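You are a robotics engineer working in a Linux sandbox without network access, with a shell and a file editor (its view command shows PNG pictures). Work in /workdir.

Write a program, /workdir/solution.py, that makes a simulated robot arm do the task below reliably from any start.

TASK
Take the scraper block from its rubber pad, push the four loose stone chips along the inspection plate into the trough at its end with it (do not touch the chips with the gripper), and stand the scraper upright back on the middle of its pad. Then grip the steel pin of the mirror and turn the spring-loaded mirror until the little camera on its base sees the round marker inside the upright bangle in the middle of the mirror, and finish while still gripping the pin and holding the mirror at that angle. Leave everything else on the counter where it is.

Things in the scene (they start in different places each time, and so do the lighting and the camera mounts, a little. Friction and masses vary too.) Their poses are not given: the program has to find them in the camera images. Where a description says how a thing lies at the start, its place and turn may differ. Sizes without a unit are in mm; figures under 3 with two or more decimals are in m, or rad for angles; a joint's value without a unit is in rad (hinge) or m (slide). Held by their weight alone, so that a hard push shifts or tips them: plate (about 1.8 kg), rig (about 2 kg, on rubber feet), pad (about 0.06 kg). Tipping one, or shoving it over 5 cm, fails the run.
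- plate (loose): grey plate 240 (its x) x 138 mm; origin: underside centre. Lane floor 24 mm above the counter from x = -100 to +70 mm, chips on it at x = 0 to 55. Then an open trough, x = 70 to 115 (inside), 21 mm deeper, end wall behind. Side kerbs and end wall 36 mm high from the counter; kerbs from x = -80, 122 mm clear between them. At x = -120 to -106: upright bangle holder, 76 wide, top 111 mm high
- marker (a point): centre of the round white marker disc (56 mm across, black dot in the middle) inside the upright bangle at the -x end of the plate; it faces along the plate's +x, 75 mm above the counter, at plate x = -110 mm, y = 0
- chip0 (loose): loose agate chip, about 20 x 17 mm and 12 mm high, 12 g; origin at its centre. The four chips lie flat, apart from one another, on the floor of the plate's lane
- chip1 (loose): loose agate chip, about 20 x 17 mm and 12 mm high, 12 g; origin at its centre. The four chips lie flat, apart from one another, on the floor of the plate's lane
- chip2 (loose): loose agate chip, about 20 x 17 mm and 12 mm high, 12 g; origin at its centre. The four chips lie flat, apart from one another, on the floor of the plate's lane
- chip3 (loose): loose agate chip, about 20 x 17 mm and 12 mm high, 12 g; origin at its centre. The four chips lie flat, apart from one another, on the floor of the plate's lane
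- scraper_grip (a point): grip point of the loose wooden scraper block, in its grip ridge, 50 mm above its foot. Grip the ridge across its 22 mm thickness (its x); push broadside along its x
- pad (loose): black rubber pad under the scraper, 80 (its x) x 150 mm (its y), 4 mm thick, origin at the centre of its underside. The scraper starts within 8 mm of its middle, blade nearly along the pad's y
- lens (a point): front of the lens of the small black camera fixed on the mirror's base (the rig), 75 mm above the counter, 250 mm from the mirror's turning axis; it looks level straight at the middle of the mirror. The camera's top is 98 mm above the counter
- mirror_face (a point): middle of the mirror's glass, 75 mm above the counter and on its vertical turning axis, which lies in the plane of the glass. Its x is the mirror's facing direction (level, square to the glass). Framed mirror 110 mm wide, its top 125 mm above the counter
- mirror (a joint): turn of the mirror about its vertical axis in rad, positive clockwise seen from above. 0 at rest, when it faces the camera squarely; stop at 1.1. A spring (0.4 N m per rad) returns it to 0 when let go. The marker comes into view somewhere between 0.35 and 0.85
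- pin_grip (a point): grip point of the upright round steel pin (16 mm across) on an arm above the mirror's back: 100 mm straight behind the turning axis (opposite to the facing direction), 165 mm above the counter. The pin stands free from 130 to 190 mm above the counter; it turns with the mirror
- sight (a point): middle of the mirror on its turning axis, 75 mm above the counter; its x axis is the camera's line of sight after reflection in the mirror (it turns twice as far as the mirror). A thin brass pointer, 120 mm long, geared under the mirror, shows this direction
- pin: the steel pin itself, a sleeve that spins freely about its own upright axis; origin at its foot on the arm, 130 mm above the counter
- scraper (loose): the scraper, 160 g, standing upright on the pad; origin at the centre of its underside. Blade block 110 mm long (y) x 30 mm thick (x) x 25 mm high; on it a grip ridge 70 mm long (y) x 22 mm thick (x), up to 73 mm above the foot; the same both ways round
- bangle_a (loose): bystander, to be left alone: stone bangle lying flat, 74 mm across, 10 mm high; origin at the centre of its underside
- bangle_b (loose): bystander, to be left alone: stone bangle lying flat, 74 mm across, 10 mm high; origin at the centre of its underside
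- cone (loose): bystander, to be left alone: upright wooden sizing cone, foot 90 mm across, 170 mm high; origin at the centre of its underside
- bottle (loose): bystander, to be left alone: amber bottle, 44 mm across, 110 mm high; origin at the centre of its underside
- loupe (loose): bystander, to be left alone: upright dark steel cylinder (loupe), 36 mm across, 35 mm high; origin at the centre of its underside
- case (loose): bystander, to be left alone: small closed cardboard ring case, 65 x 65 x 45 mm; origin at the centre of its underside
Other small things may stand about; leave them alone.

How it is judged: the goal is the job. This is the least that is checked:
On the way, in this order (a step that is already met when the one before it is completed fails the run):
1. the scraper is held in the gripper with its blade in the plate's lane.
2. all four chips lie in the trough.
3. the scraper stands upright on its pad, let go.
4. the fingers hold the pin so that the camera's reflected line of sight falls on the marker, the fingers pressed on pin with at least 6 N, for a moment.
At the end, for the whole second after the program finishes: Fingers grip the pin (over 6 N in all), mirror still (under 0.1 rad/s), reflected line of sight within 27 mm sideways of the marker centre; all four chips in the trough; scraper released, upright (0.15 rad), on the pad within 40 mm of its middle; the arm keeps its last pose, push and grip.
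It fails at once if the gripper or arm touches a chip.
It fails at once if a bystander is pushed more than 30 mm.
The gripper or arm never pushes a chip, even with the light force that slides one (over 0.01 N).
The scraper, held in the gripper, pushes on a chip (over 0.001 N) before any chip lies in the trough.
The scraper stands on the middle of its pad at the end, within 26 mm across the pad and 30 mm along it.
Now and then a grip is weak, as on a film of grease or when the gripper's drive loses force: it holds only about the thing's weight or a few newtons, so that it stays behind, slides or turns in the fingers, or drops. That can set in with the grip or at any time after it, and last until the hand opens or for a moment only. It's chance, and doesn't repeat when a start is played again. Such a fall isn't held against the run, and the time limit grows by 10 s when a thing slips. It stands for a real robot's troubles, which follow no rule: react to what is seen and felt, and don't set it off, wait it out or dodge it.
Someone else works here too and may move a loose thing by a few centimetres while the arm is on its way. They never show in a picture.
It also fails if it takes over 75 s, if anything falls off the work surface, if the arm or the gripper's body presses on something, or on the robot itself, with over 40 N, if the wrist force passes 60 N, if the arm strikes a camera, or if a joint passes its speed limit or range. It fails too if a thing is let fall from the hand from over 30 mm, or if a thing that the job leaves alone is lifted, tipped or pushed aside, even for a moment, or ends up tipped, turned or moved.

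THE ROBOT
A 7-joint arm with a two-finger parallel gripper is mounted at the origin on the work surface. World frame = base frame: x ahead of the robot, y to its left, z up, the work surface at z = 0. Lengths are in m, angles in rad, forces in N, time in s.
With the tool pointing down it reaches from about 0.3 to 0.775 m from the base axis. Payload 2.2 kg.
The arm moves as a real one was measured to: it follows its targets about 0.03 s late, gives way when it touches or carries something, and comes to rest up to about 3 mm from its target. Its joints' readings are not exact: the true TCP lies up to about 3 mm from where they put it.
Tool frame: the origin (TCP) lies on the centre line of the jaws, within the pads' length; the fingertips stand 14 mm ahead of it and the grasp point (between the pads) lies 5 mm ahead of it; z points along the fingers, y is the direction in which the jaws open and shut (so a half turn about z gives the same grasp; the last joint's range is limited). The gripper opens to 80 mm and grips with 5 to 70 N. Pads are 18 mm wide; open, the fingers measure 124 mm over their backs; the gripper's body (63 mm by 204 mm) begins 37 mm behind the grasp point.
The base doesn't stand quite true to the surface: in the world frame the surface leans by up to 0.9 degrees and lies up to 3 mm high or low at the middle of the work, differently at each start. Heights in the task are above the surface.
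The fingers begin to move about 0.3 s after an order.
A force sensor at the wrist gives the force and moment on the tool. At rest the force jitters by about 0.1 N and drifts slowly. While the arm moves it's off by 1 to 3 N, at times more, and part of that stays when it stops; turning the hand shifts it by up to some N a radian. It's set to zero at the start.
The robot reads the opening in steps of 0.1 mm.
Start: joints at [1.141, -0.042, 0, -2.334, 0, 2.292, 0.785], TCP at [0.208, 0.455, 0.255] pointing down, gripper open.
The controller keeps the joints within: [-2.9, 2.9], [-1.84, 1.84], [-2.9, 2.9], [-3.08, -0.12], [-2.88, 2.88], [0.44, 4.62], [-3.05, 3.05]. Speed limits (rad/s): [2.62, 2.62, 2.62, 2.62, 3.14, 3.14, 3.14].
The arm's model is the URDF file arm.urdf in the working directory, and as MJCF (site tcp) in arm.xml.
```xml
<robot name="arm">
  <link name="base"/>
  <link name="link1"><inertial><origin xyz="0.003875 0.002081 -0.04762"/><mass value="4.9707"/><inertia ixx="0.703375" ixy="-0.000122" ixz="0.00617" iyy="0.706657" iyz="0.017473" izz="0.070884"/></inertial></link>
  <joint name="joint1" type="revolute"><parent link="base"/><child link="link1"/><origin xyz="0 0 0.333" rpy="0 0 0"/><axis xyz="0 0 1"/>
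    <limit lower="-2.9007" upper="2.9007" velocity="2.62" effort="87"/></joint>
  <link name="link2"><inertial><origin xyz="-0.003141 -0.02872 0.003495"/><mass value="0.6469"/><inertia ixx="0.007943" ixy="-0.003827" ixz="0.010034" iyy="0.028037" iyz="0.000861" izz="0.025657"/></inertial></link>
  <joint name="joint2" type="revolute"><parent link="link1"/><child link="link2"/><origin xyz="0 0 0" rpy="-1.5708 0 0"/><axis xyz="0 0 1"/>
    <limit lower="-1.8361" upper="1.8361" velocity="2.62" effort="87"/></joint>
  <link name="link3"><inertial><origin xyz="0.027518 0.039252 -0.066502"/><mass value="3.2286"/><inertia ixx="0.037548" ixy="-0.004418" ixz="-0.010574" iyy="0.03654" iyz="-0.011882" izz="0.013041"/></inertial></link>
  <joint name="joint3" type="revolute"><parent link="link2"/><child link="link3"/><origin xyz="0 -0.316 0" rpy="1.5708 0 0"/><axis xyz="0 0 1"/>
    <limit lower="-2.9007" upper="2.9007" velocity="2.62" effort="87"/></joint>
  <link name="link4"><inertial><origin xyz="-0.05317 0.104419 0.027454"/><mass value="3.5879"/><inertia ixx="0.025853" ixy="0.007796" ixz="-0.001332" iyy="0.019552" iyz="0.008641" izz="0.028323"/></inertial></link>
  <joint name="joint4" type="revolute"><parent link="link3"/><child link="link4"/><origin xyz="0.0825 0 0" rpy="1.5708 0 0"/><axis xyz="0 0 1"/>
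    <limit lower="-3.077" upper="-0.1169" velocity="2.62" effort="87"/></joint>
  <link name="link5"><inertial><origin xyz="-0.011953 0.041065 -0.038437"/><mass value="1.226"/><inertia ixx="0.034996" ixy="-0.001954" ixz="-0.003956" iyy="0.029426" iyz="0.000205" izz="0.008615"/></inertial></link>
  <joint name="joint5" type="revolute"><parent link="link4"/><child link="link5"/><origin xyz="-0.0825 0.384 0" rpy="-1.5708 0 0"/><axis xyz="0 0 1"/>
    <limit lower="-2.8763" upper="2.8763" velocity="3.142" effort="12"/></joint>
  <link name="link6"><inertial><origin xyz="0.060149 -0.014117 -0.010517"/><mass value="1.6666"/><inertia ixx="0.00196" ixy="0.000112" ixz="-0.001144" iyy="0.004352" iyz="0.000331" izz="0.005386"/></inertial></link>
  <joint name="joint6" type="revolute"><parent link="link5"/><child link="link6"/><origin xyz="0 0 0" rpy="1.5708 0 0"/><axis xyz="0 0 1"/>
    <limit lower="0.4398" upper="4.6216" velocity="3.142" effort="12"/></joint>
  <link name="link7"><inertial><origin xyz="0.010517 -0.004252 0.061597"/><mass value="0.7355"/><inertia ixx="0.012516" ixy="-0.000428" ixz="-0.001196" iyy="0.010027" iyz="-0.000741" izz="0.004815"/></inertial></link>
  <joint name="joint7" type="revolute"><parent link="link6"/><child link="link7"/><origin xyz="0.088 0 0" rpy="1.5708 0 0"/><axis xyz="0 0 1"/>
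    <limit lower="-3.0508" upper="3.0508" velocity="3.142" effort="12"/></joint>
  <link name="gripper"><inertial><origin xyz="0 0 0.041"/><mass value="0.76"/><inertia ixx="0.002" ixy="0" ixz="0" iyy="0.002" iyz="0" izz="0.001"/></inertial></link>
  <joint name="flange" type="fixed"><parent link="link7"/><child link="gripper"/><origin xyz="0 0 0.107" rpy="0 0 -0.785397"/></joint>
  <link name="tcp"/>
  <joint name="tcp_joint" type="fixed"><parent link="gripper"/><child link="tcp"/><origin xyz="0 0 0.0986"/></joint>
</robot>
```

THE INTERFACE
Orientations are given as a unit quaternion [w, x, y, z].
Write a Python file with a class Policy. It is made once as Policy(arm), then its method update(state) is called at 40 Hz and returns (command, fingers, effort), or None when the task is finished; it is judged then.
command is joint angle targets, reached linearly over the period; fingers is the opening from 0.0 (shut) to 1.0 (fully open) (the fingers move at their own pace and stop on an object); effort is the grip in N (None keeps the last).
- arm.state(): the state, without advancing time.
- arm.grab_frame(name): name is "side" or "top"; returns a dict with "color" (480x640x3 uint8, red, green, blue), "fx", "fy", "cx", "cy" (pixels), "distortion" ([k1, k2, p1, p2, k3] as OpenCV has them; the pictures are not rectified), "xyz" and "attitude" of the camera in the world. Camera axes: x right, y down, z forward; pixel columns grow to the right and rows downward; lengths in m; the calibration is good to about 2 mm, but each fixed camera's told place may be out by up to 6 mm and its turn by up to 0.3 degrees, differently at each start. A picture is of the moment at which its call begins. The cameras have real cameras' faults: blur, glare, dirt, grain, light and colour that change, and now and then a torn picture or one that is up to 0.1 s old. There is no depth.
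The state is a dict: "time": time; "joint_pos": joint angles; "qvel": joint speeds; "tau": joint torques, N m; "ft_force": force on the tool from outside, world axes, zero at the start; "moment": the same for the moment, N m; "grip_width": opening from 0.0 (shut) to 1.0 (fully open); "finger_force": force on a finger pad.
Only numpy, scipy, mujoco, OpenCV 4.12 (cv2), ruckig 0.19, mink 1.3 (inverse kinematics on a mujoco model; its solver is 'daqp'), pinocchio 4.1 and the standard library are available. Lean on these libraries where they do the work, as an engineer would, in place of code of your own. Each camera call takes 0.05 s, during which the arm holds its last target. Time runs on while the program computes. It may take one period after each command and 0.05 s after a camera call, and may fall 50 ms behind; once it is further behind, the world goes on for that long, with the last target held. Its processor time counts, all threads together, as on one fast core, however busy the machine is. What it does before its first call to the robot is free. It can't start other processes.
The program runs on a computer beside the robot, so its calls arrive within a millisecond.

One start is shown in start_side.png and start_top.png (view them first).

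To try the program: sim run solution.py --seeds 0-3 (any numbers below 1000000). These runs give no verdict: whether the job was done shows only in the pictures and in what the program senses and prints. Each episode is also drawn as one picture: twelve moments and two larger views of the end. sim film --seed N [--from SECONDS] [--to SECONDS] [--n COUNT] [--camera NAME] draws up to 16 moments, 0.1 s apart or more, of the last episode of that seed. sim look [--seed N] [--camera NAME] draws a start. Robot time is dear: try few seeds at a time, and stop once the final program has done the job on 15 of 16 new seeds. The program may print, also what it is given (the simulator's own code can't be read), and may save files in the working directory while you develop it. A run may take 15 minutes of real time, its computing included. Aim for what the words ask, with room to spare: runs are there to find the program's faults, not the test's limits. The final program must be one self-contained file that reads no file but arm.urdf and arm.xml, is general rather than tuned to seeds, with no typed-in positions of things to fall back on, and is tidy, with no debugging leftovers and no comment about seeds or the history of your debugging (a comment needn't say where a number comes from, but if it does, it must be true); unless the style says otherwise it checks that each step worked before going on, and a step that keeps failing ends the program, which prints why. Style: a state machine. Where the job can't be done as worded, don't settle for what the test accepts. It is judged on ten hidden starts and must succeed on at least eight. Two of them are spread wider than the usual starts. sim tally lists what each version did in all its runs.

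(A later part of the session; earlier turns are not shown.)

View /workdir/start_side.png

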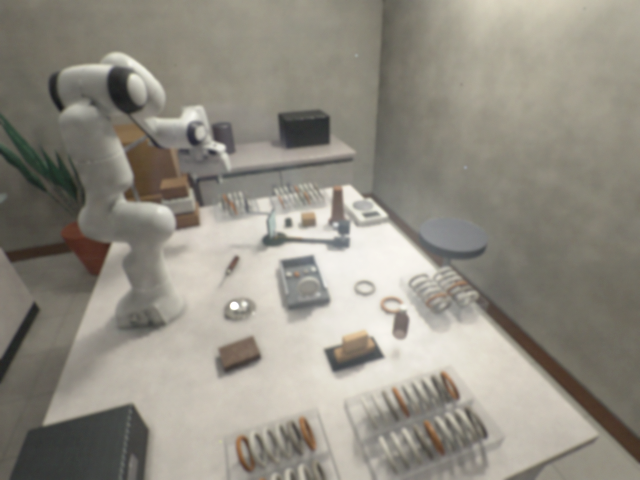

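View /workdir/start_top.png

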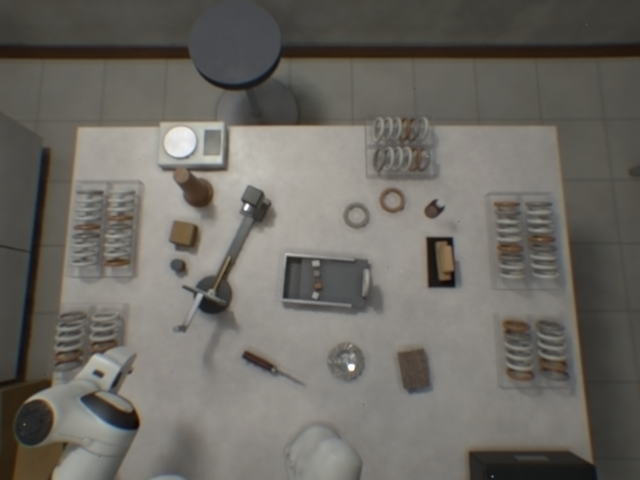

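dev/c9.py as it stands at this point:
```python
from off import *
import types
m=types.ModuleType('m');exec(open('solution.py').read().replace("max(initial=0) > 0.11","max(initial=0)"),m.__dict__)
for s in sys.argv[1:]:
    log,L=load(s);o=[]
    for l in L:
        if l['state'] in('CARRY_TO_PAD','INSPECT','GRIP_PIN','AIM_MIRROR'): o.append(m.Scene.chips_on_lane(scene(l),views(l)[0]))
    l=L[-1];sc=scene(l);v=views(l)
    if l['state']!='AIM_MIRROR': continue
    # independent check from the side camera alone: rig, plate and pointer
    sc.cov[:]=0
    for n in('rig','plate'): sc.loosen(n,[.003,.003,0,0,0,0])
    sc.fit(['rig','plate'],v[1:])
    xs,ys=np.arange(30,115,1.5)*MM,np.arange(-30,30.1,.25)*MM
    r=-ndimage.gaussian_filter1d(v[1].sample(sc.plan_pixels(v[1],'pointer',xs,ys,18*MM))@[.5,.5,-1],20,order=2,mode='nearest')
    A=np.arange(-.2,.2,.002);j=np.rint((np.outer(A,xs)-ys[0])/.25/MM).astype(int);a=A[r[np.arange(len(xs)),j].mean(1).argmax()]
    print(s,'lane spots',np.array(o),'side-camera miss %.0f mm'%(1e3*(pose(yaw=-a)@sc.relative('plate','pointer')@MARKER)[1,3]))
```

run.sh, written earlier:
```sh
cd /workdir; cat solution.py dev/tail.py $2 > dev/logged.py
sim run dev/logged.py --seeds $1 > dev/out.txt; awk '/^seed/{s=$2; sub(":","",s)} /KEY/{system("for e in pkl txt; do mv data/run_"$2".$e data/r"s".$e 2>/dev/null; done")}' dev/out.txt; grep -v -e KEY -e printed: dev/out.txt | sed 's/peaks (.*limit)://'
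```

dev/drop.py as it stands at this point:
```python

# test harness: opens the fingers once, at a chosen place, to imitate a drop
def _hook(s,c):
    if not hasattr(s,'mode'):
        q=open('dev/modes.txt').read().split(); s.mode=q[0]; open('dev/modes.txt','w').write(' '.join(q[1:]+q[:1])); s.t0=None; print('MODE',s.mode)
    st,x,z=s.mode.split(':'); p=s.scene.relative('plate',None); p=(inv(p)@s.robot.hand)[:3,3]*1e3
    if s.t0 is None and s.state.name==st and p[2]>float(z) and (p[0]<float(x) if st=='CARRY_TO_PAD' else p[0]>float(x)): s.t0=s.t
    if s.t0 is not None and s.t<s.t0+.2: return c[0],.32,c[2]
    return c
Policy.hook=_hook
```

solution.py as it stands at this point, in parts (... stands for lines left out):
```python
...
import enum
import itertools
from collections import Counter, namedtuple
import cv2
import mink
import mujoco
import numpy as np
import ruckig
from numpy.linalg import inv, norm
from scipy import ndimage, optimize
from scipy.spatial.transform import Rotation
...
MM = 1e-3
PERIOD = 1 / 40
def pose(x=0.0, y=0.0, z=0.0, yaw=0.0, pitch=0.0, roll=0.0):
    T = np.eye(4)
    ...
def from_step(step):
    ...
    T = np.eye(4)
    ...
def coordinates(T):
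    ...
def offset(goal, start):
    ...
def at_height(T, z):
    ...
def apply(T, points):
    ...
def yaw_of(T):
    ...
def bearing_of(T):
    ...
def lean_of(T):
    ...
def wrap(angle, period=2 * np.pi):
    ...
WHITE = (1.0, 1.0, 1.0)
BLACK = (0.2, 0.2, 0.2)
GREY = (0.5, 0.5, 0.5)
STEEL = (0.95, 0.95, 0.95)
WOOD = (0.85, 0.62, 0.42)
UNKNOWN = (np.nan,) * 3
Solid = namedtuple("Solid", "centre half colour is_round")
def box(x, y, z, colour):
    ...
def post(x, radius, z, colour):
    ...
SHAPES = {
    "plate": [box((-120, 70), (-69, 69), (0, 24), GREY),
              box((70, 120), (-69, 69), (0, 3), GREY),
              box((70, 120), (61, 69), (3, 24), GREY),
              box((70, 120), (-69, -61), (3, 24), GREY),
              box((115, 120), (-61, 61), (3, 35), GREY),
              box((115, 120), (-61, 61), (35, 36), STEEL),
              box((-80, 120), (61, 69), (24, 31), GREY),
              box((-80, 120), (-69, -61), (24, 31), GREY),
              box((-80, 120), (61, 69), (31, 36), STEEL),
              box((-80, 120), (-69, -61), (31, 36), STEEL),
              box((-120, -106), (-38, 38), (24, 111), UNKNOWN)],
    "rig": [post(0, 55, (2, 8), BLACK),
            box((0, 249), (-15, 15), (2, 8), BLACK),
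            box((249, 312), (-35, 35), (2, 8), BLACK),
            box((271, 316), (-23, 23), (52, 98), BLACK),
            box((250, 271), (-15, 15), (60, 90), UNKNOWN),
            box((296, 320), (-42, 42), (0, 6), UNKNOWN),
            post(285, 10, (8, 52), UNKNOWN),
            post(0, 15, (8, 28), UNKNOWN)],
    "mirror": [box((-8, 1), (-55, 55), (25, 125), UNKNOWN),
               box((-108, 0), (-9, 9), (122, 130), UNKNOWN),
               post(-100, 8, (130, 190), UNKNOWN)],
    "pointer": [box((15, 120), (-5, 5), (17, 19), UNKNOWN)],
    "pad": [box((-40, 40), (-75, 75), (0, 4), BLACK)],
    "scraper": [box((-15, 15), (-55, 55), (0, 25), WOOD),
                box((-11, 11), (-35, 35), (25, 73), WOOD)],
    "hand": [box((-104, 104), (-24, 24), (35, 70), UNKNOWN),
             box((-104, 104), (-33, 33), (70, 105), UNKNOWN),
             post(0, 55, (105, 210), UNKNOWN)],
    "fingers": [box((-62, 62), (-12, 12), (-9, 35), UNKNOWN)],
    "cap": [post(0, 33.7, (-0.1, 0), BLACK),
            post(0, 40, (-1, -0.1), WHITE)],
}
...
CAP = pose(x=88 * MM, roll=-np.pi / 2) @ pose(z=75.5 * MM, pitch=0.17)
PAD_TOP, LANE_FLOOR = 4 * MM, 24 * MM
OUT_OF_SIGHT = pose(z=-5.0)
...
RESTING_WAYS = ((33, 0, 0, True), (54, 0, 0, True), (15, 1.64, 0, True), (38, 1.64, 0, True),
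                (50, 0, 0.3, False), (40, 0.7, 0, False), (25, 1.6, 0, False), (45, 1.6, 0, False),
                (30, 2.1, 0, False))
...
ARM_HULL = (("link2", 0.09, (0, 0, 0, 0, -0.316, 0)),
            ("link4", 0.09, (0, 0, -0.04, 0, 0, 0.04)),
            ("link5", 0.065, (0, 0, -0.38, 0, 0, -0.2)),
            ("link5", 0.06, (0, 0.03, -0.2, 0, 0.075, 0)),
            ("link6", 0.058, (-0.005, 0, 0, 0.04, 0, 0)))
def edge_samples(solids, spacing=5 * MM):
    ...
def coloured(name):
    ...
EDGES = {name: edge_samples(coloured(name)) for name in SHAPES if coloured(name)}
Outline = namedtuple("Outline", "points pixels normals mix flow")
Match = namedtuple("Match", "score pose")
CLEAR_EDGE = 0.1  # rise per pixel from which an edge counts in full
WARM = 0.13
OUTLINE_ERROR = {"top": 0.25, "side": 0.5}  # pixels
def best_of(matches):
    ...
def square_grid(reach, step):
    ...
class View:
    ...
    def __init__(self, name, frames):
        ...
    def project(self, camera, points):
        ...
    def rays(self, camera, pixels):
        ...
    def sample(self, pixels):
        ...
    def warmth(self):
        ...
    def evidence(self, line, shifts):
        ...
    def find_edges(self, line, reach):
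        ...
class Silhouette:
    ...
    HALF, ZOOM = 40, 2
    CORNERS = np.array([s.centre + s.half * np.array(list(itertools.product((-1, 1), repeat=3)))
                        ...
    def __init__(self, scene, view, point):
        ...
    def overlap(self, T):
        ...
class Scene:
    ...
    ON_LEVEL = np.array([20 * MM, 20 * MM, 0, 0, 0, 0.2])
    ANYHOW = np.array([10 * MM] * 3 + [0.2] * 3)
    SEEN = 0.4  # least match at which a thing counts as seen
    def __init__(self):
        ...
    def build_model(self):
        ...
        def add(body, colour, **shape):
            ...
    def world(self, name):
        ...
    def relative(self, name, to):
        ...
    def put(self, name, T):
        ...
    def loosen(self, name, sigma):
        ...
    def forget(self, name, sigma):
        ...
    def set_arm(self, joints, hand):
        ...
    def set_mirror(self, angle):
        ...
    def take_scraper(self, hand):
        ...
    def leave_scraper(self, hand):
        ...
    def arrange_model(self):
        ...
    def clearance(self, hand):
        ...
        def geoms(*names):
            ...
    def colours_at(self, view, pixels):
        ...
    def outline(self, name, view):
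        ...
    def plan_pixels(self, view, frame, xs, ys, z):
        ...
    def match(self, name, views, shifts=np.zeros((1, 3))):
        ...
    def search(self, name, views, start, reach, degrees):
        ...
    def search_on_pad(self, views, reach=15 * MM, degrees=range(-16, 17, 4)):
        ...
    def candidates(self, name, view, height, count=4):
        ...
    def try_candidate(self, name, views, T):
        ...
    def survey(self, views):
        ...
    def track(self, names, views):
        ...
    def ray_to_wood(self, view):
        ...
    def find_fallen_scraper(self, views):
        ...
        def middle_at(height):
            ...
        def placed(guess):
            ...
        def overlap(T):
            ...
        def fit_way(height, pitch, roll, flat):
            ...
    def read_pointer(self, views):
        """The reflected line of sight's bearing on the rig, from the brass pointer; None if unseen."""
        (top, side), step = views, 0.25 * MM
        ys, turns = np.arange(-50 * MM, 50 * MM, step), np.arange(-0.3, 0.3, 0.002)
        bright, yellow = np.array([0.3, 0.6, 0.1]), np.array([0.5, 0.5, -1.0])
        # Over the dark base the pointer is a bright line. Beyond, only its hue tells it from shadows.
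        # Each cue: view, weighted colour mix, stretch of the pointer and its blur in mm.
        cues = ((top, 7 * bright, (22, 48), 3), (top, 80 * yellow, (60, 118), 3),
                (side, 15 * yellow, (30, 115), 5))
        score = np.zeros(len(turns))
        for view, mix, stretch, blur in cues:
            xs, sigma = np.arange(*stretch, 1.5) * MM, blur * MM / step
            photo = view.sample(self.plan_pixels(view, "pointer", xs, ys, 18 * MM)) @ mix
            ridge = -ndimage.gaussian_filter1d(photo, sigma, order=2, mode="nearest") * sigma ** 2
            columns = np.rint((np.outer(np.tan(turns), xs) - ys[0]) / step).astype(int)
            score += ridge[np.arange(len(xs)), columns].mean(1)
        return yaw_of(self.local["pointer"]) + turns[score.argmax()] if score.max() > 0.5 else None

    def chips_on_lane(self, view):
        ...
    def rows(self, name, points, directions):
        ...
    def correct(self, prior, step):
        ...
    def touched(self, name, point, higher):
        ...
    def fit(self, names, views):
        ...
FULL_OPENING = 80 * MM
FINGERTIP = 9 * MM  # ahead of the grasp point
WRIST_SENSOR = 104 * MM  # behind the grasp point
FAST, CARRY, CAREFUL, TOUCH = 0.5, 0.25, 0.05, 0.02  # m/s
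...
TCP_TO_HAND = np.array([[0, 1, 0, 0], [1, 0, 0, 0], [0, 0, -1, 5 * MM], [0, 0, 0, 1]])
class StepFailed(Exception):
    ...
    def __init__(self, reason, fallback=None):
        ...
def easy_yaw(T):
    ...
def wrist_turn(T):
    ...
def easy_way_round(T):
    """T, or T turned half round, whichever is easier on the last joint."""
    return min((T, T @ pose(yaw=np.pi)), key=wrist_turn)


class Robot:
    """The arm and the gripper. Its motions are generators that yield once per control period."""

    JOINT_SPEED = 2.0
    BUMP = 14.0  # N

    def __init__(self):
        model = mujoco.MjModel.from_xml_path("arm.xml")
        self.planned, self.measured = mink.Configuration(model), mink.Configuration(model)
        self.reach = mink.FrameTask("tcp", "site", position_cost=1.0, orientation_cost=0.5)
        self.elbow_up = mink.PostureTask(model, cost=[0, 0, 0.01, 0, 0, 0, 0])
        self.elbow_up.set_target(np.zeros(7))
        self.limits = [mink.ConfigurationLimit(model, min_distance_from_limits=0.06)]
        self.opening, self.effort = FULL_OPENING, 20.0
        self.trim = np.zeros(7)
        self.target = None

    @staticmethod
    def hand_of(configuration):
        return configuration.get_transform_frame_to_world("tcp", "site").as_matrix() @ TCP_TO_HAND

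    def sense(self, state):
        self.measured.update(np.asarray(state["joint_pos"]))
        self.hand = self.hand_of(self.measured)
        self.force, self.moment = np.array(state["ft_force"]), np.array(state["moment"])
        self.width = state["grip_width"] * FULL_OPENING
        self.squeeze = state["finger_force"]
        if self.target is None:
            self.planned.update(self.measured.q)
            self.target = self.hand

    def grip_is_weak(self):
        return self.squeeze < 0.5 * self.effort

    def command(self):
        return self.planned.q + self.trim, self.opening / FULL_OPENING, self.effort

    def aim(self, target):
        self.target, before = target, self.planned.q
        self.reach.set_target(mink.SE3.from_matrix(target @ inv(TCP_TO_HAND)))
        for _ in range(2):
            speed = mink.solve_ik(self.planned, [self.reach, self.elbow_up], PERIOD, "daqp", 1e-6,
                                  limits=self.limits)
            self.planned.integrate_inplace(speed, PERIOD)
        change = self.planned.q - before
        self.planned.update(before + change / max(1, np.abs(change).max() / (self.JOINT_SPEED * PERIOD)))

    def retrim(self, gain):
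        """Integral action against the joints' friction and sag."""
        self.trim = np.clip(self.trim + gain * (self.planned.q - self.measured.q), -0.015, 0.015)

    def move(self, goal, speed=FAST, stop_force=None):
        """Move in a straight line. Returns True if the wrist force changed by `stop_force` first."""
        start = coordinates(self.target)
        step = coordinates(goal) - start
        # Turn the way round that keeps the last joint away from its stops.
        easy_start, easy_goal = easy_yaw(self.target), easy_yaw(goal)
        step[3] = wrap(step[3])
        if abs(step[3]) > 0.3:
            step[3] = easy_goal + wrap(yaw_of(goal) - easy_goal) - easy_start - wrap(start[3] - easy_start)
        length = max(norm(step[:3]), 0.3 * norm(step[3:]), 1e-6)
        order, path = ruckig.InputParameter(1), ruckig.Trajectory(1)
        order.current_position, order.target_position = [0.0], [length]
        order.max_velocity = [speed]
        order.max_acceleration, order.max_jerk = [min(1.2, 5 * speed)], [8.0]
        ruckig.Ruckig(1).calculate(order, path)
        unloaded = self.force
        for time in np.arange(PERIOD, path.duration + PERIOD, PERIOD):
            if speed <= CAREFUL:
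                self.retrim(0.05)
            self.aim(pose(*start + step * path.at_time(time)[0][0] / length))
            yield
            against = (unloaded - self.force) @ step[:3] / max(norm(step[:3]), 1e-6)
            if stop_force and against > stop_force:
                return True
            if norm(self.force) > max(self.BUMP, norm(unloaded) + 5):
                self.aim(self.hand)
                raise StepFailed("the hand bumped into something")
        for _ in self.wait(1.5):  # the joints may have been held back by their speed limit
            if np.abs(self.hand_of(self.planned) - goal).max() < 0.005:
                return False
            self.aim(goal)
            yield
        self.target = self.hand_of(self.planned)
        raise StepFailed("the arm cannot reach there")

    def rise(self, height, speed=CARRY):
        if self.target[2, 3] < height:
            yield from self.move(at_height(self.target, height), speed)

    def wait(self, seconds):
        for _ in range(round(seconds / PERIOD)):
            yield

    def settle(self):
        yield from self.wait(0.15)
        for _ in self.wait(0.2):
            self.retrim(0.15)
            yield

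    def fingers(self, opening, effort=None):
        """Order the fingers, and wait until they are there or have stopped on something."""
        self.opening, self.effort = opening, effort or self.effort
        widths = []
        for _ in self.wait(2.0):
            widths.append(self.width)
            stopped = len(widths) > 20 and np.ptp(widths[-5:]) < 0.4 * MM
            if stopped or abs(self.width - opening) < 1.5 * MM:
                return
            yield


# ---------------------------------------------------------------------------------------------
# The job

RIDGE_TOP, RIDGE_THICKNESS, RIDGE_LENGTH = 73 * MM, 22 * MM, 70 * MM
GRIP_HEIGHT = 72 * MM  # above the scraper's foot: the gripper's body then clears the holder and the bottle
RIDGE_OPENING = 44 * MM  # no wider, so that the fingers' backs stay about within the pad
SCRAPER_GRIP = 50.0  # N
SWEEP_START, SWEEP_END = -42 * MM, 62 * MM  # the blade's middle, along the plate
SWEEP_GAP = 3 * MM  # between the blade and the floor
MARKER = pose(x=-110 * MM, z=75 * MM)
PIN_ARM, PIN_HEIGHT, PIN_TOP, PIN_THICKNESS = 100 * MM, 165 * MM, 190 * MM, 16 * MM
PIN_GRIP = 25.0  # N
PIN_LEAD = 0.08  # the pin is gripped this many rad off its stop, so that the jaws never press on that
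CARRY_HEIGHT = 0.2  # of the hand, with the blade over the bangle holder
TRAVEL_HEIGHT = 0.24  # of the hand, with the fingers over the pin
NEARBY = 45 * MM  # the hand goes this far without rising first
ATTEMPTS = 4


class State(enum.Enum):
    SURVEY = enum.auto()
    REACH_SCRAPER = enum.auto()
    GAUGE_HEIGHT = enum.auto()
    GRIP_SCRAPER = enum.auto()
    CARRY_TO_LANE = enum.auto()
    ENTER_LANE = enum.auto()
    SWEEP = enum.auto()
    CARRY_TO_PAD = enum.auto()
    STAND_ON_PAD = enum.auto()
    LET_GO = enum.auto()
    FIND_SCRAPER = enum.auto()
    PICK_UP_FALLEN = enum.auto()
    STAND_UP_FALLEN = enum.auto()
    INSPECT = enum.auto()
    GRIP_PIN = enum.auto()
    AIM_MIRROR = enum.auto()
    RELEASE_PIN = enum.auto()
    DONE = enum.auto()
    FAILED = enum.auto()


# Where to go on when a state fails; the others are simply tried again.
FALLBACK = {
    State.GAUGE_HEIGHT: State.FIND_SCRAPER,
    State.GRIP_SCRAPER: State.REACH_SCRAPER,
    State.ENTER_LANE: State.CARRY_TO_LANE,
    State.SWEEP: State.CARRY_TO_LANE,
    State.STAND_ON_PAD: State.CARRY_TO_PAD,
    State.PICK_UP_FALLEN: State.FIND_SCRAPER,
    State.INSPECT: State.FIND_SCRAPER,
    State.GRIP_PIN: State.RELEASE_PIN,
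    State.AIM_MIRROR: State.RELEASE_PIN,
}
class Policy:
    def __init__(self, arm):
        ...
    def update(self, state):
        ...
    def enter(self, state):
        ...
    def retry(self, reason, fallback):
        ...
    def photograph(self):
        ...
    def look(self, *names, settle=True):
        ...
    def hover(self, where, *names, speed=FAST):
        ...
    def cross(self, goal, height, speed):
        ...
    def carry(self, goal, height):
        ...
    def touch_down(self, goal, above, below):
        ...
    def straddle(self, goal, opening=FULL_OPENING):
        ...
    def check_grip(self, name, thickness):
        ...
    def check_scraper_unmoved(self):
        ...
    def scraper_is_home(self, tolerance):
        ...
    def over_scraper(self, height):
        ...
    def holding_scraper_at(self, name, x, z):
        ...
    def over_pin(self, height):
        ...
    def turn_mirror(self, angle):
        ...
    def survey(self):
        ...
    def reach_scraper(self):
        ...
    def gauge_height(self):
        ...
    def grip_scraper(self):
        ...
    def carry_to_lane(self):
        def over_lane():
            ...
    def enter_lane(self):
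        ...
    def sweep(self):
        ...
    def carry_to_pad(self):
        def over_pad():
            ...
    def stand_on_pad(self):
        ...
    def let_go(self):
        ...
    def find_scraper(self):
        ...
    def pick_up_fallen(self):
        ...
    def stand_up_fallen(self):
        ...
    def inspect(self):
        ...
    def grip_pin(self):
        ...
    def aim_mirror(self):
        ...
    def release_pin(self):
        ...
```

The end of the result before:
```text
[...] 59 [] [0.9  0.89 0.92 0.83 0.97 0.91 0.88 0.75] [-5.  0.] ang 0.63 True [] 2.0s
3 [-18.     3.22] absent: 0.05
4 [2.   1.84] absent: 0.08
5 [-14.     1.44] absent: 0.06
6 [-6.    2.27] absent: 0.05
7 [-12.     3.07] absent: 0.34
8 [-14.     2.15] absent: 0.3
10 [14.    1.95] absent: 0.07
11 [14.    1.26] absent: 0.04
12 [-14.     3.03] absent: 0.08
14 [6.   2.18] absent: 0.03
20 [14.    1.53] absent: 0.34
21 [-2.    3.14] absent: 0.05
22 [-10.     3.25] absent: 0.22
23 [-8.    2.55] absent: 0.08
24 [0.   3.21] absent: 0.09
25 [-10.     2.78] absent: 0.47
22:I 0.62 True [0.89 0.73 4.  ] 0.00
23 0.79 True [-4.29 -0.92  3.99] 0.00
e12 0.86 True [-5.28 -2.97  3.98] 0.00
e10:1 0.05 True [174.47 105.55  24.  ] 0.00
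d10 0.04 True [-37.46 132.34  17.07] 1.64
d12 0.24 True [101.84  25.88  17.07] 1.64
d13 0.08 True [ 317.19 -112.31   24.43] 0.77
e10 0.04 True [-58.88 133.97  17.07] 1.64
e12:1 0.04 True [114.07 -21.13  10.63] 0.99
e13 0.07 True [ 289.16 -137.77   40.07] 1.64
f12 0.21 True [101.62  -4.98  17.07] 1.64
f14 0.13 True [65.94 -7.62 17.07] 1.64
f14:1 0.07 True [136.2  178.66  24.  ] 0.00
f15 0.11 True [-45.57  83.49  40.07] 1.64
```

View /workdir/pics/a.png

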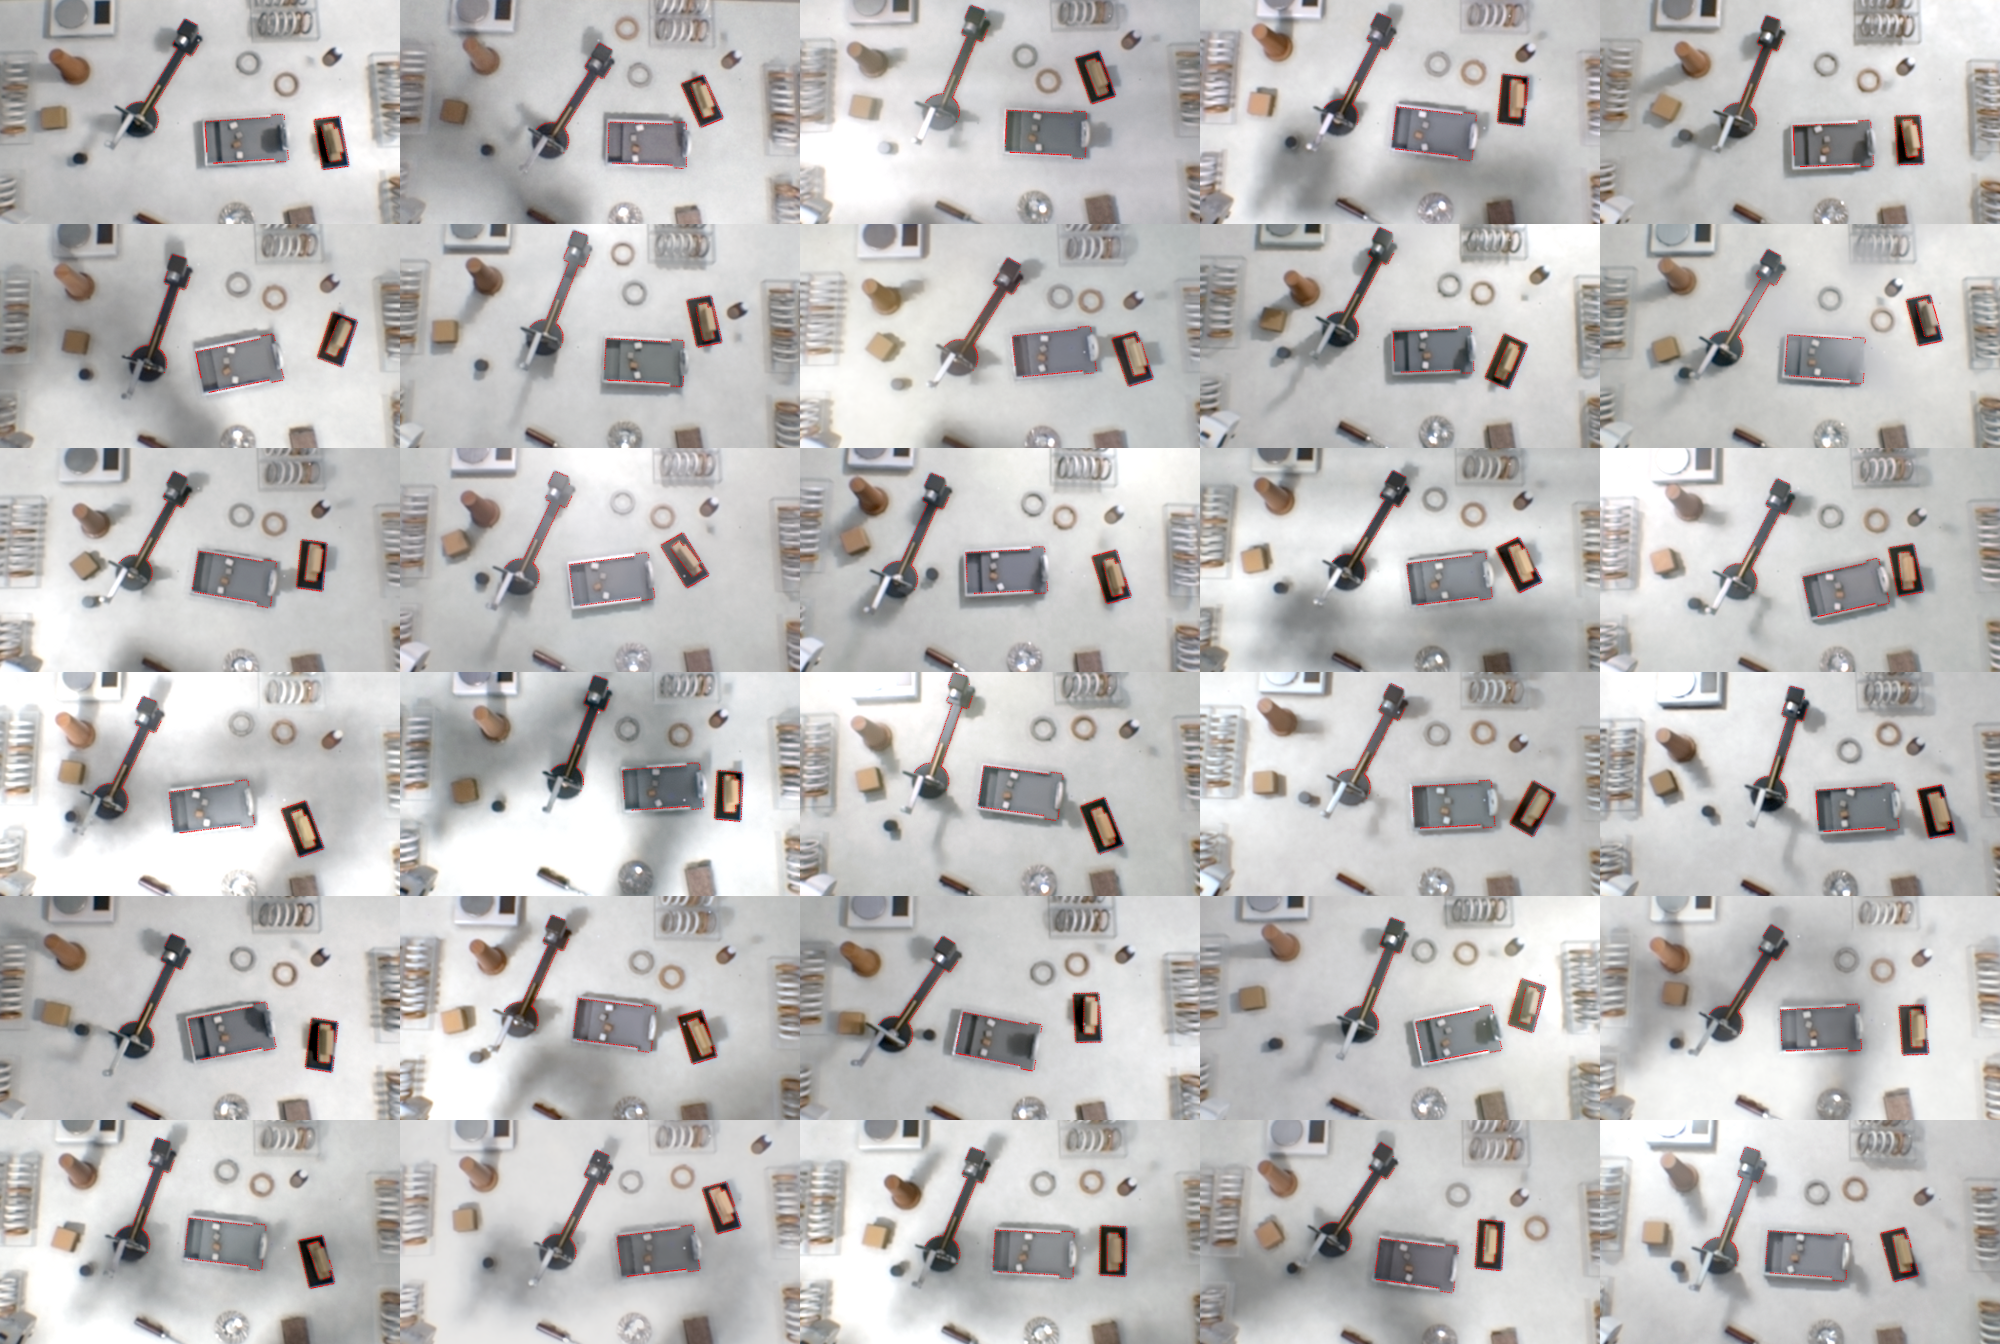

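```bash
cd /workdir; export OPENBLAS_NUM_THREADS=1; sed -i 's/if score.max() > 0.5 else None/if score.max() > 0.6 else None/' solution.py
cat > dev/fault.py <<'E'

def _hook(s,c):
    if not hasattr(s,'mode'): s.mode=open('dev/modes.txt').read().strip(); s.ph=0; print('MODE',s.mode)
    n=s.state.name
    if s.mode=='kerb':
        if s.ph==0 and n=='CARRY_TO_LANE': s.ph=2; s.scene.local['scraper']=pose(y=.009)@s.scene.local['scraper']
    elif s.ph==0 and n==s.mode: s.ph=1
    if s.ph==1:
        if c[1]>.1: s.ph=2
        else: return c[0],c[1],5.0 if s.mode=='AIM_MIRROR' else 12.
    return c
Policy.hook=_hook
E
echo kerb > dev/modes.txt; bash dev/run.sh 44 dev/fault.py; echo AIM_MIRROR > dev/modes.txt; bash dev/run.sh 36 dev/fault.py; echo CARRY_TO_PAD > dev/modes.txt; bash dev/run.sh 31 dev/fault.py; grep -h touch data/r44.txt; python3 dev/c9.py 44 36 31; awk 'length>110{print FNR": "length}' solution.py; python3 -m pyflakes solution.py; sed -n '1,/^# Moving/p' solution.py | sed -n '290,560p'
```

```text
seed 44: ran (39.64 s, 3.59 s of it while the program computed)
   {'wrist_N': 7.9, 'joint_speed': 0.53}
    MODE kerb
    13.9 ENTER_LANE: the blade came down on a kerb; trying again
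    Done: the pointer aims 1 mm from the marker's centre.
seed 44 drawn, picture: /workdir/pics/film_80_44.png
1 run
seed 36: ran (49.57 s, 3.84 s of it while the program computed)
   {'wrist_N': 4.18, 'joint_speed': 0.54}
    MODE AIM_MIRROR
    35.2 AIM_MIRROR: the grip on the pin is weak; trying again
    Done: the pointer aims 2 mm from the marker's centre.
seed 36 drawn, picture: /workdir/pics/film_81_36.png
1 run
seed 31: ran (44.71 s, 3.53 s of it while the program computed)
   {'wrist_N': 6.65, 'joint_speed': 0.55}
    MODE CARRY_TO_PAD
    22.0 CARRY_TO_PAD: the grip on the scraper is weak; trying again
    Done: the pointer aims 3 mm from the marker's centre.
seed 31 drawn, picture: /workdir/pics/film_82_31.png
1 run
7.1   touch 1.7
13.9   touch 9.6
16.9   touch -2.0
25.9   touch 0.5
44 lane spots [0.02 0.01 0.01 0.01 0.01] side-camera miss 6 mm
36 lane spots [0.01 0.02 0.01 0.01 0.01 0.01 0.01 0.01] side-camera miss 11 mm
31 lane spots [0.02 0.02 0.01 0.02 0.02] side-camera miss 10 mm
543: 111
            warmth[on_black & (red < np.percentile(red[on_black], 20) + 0.17)] = 0
        self.telling = (clutter == 0) & ~np.isnan(behind)
        typical = np.median(np.r_[warmth[self.telling & (warmth > WARM)], WARM])
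        self.wood = self.telling & (warmth > 0.5 * typical)

    def overlap(self, T):
        """Intersection over union with the silhouette of a scraper at T."""
        drawn = np.zeros(self.wood.shape, np.uint8)
        for block in (self.view.project(self.camera, apply(T, self.CORNERS)) - self.corner) * self.ZOOM:
            cv2.fillConvexPoly(drawn, cv2.convexHull(np.int32(block * 16)), 1, shift=4)
        drawn = self.telling & (drawn > 0)
        return np.count_nonzero(drawn & self.wood) / max(np.count_nonzero(drawn | self.wood), 1)


class Scene:
    """A tree of frames, with the joint covariance of their errors (shift and turn, own axes)."""

    ON_LEVEL = np.array([20 * MM, 20 * MM, 0, 0, 0, 0.2])
    ANYHOW = np.array([10 * MM] * 3 + [0.2] * 3)
    SEEN = 0.4  # least match at which a thing counts as seen

    def __init__(self):
        self.parent = dict(top=None, side=None, counter=None, hand=None, cap=None, fingers="hand",
                           plate="counter", rig="counter", pad="counter", scraper="counter",
                           mirror="rig", pointer="rig")
        self.slot = {name: slice(6 * i, 6 * i + 6) for i, name in enumerate(self.parent)}
        self.cov = np.zeros((6 * len(self.parent),) * 2)
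        self.local = {name: OUT_OF_SIGHT if parent == "counter" else pose()
                      for name, parent in self.parent.items()}
        self.local["counter"] = pose(x=0.5)
        self.loosen("counter", [0, 0, 2.5 * MM, 0.008, 0.008, 0])
        for camera in ("top", "side"):
            self.loosen(camera, [3.5 * MM] * 3 + [0.003] * 3)
        self.warm_clutter = {}  # per camera, the pixels of other things of about the scraper's colour
        self.build_model()

    def build_model(self):
        """A MuJoCo model of the arm and the things, for casting rays and measuring clearances."""
        spec, kinds, colours = mujoco.MjSpec.from_file("arm.xml"), mujoco.mjtGeom, []

        def add(body, colour, **shape):
            body.add_geom(name=str(len(colours)), **shape)
            colours.append(colour)

        for link, radius, ends in ARM_HULL:
            add(spec.body(link), UNKNOWN, type=kinds.mjGEOM_CAPSULE, size=[radius, 0, 0], fromto=ends)
        for name, solids in SHAPES.items():
            body = spec.worldbody.add_body(name=name, mocap=True)
            for s in solids:
                if s.is_round:
                    add(body, s.colour, type=kinds.mjGEOM_CYLINDER, pos=s.centre, size=s.half[[0, 2, 1]])
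                else:
                    add(body, s.colour, type=kinds.mjGEOM_BOX, pos=s.centre, size=s.half)
        self.model = spec.compile()
        self.data = mujoco.MjData(self.model)
        order = [int(self.model.geom(i).name) for i in range(self.model.ngeom)]
        self.colours = np.vstack([np.array(colours)[order], WHITE])

    # The frames

    def world(self, name):
        return self.world(self.parent[name]) @ self.local[name] if name else np.eye(4)

    def relative(self, name, to):
        return inv(self.world(to)) @ self.world(name)

    def put(self, name, T):
        self.local[name] = inv(self.world(self.parent[name])) @ T

    def loosen(self, name, sigma):
        """Add uncertainty to a frame: standard deviations along and about its parent's axes."""
        spread = np.kron(np.eye(2), self.local[name][:3, :3].T) * sigma
        self.cov[self.slot[name], self.slot[name]] += spread @ spread.T

    def forget(self, name, sigma):
        self.cov[self.slot[name]] = self.cov[:, self.slot[name]] = 0
        self.loosen(name, sigma)

    def set_arm(self, joints, hand):
        self.data.qpos[:] = joints
        mujoco.mj_kinematics(self.model, self.data)
        link = self.data.body("link6")
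        wrist = pose(*link.xpos)
        wrist[:3, :3] = link.xmat.reshape(3, 3)
        self.local["hand"], self.local["cap"] = hand, wrist @ CAP
        self.forget("cap", [1.2 * MM] * 3 + [0] * 3)

    def set_mirror(self, angle):
        self.local["mirror"], self.local["pointer"] = pose(yaw=-angle), pose(yaw=-2 * angle)

    def take_scraper(self, hand):
        """The jaws have shut on the ridge: they centre it and square it up."""
        self.local["hand"] = hand
        T = self.relative("scraper", "hand")
        centred = pose(0, T[1, 3], T[2, 3], roll=np.arctan2(-T[1, 2], T[2, 2]))
        quarter_turns = round(yaw_of(inv(centred) @ T) / (np.pi / 2))
        self.local["scraper"], self.parent["scraper"] = centred @ pose(yaw=quarter_turns * np.pi / 2), "hand"

    def leave_scraper(self, hand):
        self.local["hand"] = hand
        self.local["scraper"], self.parent["scraper"] = self.relative("scraper", "counter"), "counter"
        self.forget("scraper", self.ON_LEVEL + 0.1 * self.ANYHOW)

    # What the cameras should see

    def arrange_model(self):
        for name in SHAPES:
            T, i = self.world(name), self.model.body(name).mocapid[0]
            self.data.mocap_pos[i] = T[:3, 3]
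            mujoco.mju_mat2Quat(self.data.mocap_quat[i], T[:3, :3].flatten())
        mujoco.mj_kinematics(self.model, self.data)

    def clearance(self, hand):
        """The distance from the gripper's body, with the hand at this pose, to the plate and the rig."""
        def geoms(*names):
            return np.flatnonzero(np.isin(self.model.geom_bodyid, [self.model.body(n).id for n in names]))

        self.local["hand"] = hand
        self.arrange_model()
        return min(mujoco.mj_geomDistance(self.model, self.data, a, b, 0.1, None)
                   for a in geoms("hand") for b in geoms("plate", "rig", "mirror"))

    def colours_at(self, view, pixels):
        self.arrange_model()
        camera = self.world(view.name)
        rays = view.rays(camera, pixels)
        hit, distance = np.zeros(len(rays), np.int32), np.zeros(len(rays))
        mujoco.mj_multiRay(self.model, self.data, camera[:3, 3].copy(), rays.ravel(), None, True, -1,
                           hit, distance, None, len(rays), 3.0)
        return self.colours[hit].reshape(pixels.shape[:-1] + (3,))

    def outline(self, name, view):
        """The samples of a thing's edges at which the camera should see two colours meet."""
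        T = self.world(name)
        points, tangents = apply(T, EDGES[name][0]), EDGES[name][1] @ T[:3, :3].T
        probes = view.project(self.world(view.name), points[:, None] + MM * np.eye(4, 3, -1))
        pixels, flow = probes[:, 0], (probes[:, 1:] - probes[:, :1]) / MM
        along = np.einsum("ni,nij->nj", tangents, flow)
        length = norm(along, axis=1)
        normals = along[:, ::-1] * (1, -1) / length[:, None]
        across = np.array([[-1.5], [-0.15], [0.15], [1.5]])
        seen = self.colours_at(view, pixels[:, None] + across * normals[:, None])
        contrast = seen[:, 2] - seen[:, 1]
        keep = ((seen[:, 0] == seen[:, 1]).all(1) & (seen[:, 2] == seen[:, 3]).all(1)
                & (norm(contrast, axis=1) > 0.2) & (length > 0.4 * length.max()))
        contrast = contrast[keep]
        # Shadows and glare change brightness more than hue, so hue counts for more.
        mix = contrast - 0.92 * contrast.mean(1, keepdims=True)
        mix /= (mix * contrast).sum(1, keepdims=True)
        return Outline(points[keep], pixels[keep], normals[keep], mix, flow[keep])

    def plan_pixels(self, view, frame, xs, ys, z):
        """The pixels of a level grid in a frame: rows along its x, columns along its y."""
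        grid = np.stack(np.meshgrid(xs, ys, [z], indexing="ij"), -1)[:, :, 0]
        return view.project(self.world(view.name), apply(self.world(frame), grid))

    # Searching

    def match(self, name, views, shifts=np.zeros((1, 3))):
        """How well the pictures show the thing's outline (up to 1) for each world shift."""
        total, count = np.zeros(len(shifts)), 0
        for view in views:
            line = self.outline(name, view)
            stride = 1 + len(line.points) // 70
            line = Outline(*(field[::stride] for field in line))
            total += stride * view.evidence(line, shifts @ line.flow).sum(0)
            count += stride * len(line.points)
        return total / max(count, 15)

    def search(self, name, views, start, reach, degrees):
        """The best match, and its pose, among level shifts and turns of `start`."""
        believed, found = self.local[name], []
        shifts = square_grid(reach, 3 * MM) @ np.eye(2, 3)
        for turn in np.radians(degrees):
            T = pose(*start[:3, 3], yaw=turn) @ pose(*-start[:3, 3]) @ start
            self.put(name, T)
            scores = self.match(name, views, shifts)
            found.append(Match(scores.max(), pose(*shifts[scores.argmax()]) @ T))
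        self.local[name] = believed
        return best_of(found)

    def search_on_pad(self, views, reach=15 * MM, degrees=range(-16, 17, 4)):
        return self.search("scraper", views, self.world("pad") @ pose(z=PAD_TOP), reach, degrees)

    def candidates(self, name, view, height, count=4):
        """Likely poses anywhere in front of the arm, by matching the thing's dark plan to edges."""
        cell, solids = 5 * MM, coloured(name)
        xs, ys = np.arange(0.1, 0.95, cell), np.arange(-0.7, 0.7, cell)
        photo = view.sample(self.plan_pixels(view, None, xs, ys, height)).mean(2).clip(0, 1)
        slope = np.array(np.gradient(photo))
        slope /= np.hypot(norm(slope, axis=0), 0.1 * (1 - solids[0].colour[0]))
        # Summed over a region, the divergence gives the edge strength around its outline.
        divergence = np.gradient(slope[0], axis=0) + np.gradient(slope[1], axis=1)
        low, high = EDGES[name][0][:, :2].min(0), EDGES[name][0][:, :2].max(0)
        middle, n = (low + high) / 2, int(norm(high - low) / 2 / cell) + 2
        grid = np.mgrid[-n:n + 1, -n:n + 1].transpose(1, 2, 0) * cell + middle
        dark = np.zeros(grid.shape[:2], np.float32)
        for s in solids:
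            inside = norm((grid - s.centre[:2]) / s.half[:2], 2 if s.is_round else np.inf, axis=2) < 1
            dark[inside] = s.colour is not STEEL
        turns, scores = np.arange(0.0, 360 if name == "rig" else 180, 4), []
        for turn in turns:
            kernel = cv2.warpAffine(dark, cv2.getRotationMatrix2D((n, n), turn, 1), dark.shape)
            scores.append(cv2.filter2D(divergence, -1, kernel, borderType=cv2.BORDER_CONSTANT))
        best, yaw = np.max(scores, 0), np.radians(turns)[np.argmax(scores, 0)]
        for _ in range(count):
            i, j = np.unravel_index(best.argmax(), best.shape)
            for flip in (0, np.pi) if name == "plate" else (0,):
                yield pose(xs[i], ys[j], yaw=yaw[i, j] + flip) @ pose(*-middle)
            cv2.circle(best, (int(j), int(i)), 5, 0.0, -1)

    def try_candidate(self, name, views, T):
        """Refine a candidate in each view in turn, as the cameras do not agree yet; top view last."""
        scores = []
        for view in reversed(views):
            score, found = self.search(name, [view], T, 18 * MM, range(-4, 5, 2))
            scores.append(score)
            if name == "pad":  # it is known by the scraper on it, too
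                self.put(name, found)
                scores.append(self.search_on_pad([view], degrees=(-5, 0, 5)).score)
        return Match(np.mean(scores), found)

    def survey(self, views):
        """Find all things without knowing where they are; returns the names of those not found."""
        for view in views:
            self.local[view.name] = view.told_pose
        scores = {}
        for name, height in (("rig", 8 * MM), ("plate", 30 * MM), ("pad", PAD_TOP)):
            # Glare can wash a thing out in either view, so both put up candidates.
            scores[name], T = best_of(self.try_candidate(name, views, T)
                                      for view in views for T in self.candidates(name, view, height))
            self.put(name, T)
            self.forget(name, self.ON_LEVEL)
        self.fit(["rig", "plate"], views)
        self.put("scraper", self.search_on_pad(views[:1]).pose)
        self.forget("scraper", self.ON_LEVEL)
        self.fit(["pad", "scraper"], views)
        scores["scraper"] = self.match("scraper", views)[0]
        for view in views:
            warm = cv2.morphologyEx(np.uint8(view.warmth() > 0.7 * WARM), cv2.MORPH_OPEN, np.ones((2, 2)))
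            warm = cv2.dilate(warm, np.ones((3, 3)))
            own = np.vstack([apply(self.world(name), 1.1 * EDGES[name][0]) for name in ("scraper", "pad")])
            cv2.fillConvexPoly(warm, cv2.convexHull(np.int32(view.project(self.world(view.name), own))), 0)
            self.warm_clutter[view.name] = warm > 0
        return [name for name, score in scores.items() if score < self.SEEN]

    def track(self, names, views):
        """Update the named things from new pictures; returns those that have been moved."""
        moved, refit = [], ["cap"]
        for name in names:
            believed = self.world(name)
            here = self.search(name, views, believed, 6 * MM, (-2.5, 0, 2.5))
            there = self.search(name, views, believed, 51 * MM, np.arange(-15, 16, 2.5))
            if there.score > max(here.score + 0.08, self.SEEN) and norm(offset(there.pose, believed)) > 7 * MM:
                self.put(name, there.pose)
                self.loosen(name, self.ON_LEVEL)
                moved.append(name)
            elif len(self.outline(name, views[0]).points) > 30:
                self.loosen(name, 0.05 * self.ON_LEVEL)
                refit.append(name)
        self.fit(refit, views[:1])  # the side view is too coarse to improve on a known pose
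        if moved:
            self.fit(moved, views)
        return moved

    def ray_to_wood(self, view):
        """The ray, in the counter's frame, to the biggest new patch of wood near the scraper's last place."""
        wood = np.uint8((view.warmth() > WARM) & ~self.warm_clutter[view.name])
        wood = cv2.morphologyEx(wood, cv2.MORPH_OPEN, np.ones((6, 6)))
        _, _, stats, middles = cv2.connectedComponentsWithStats(wood)
        last_place = view.project(self.world(view.name), [self.world("scraper")[:3, 3]])
```

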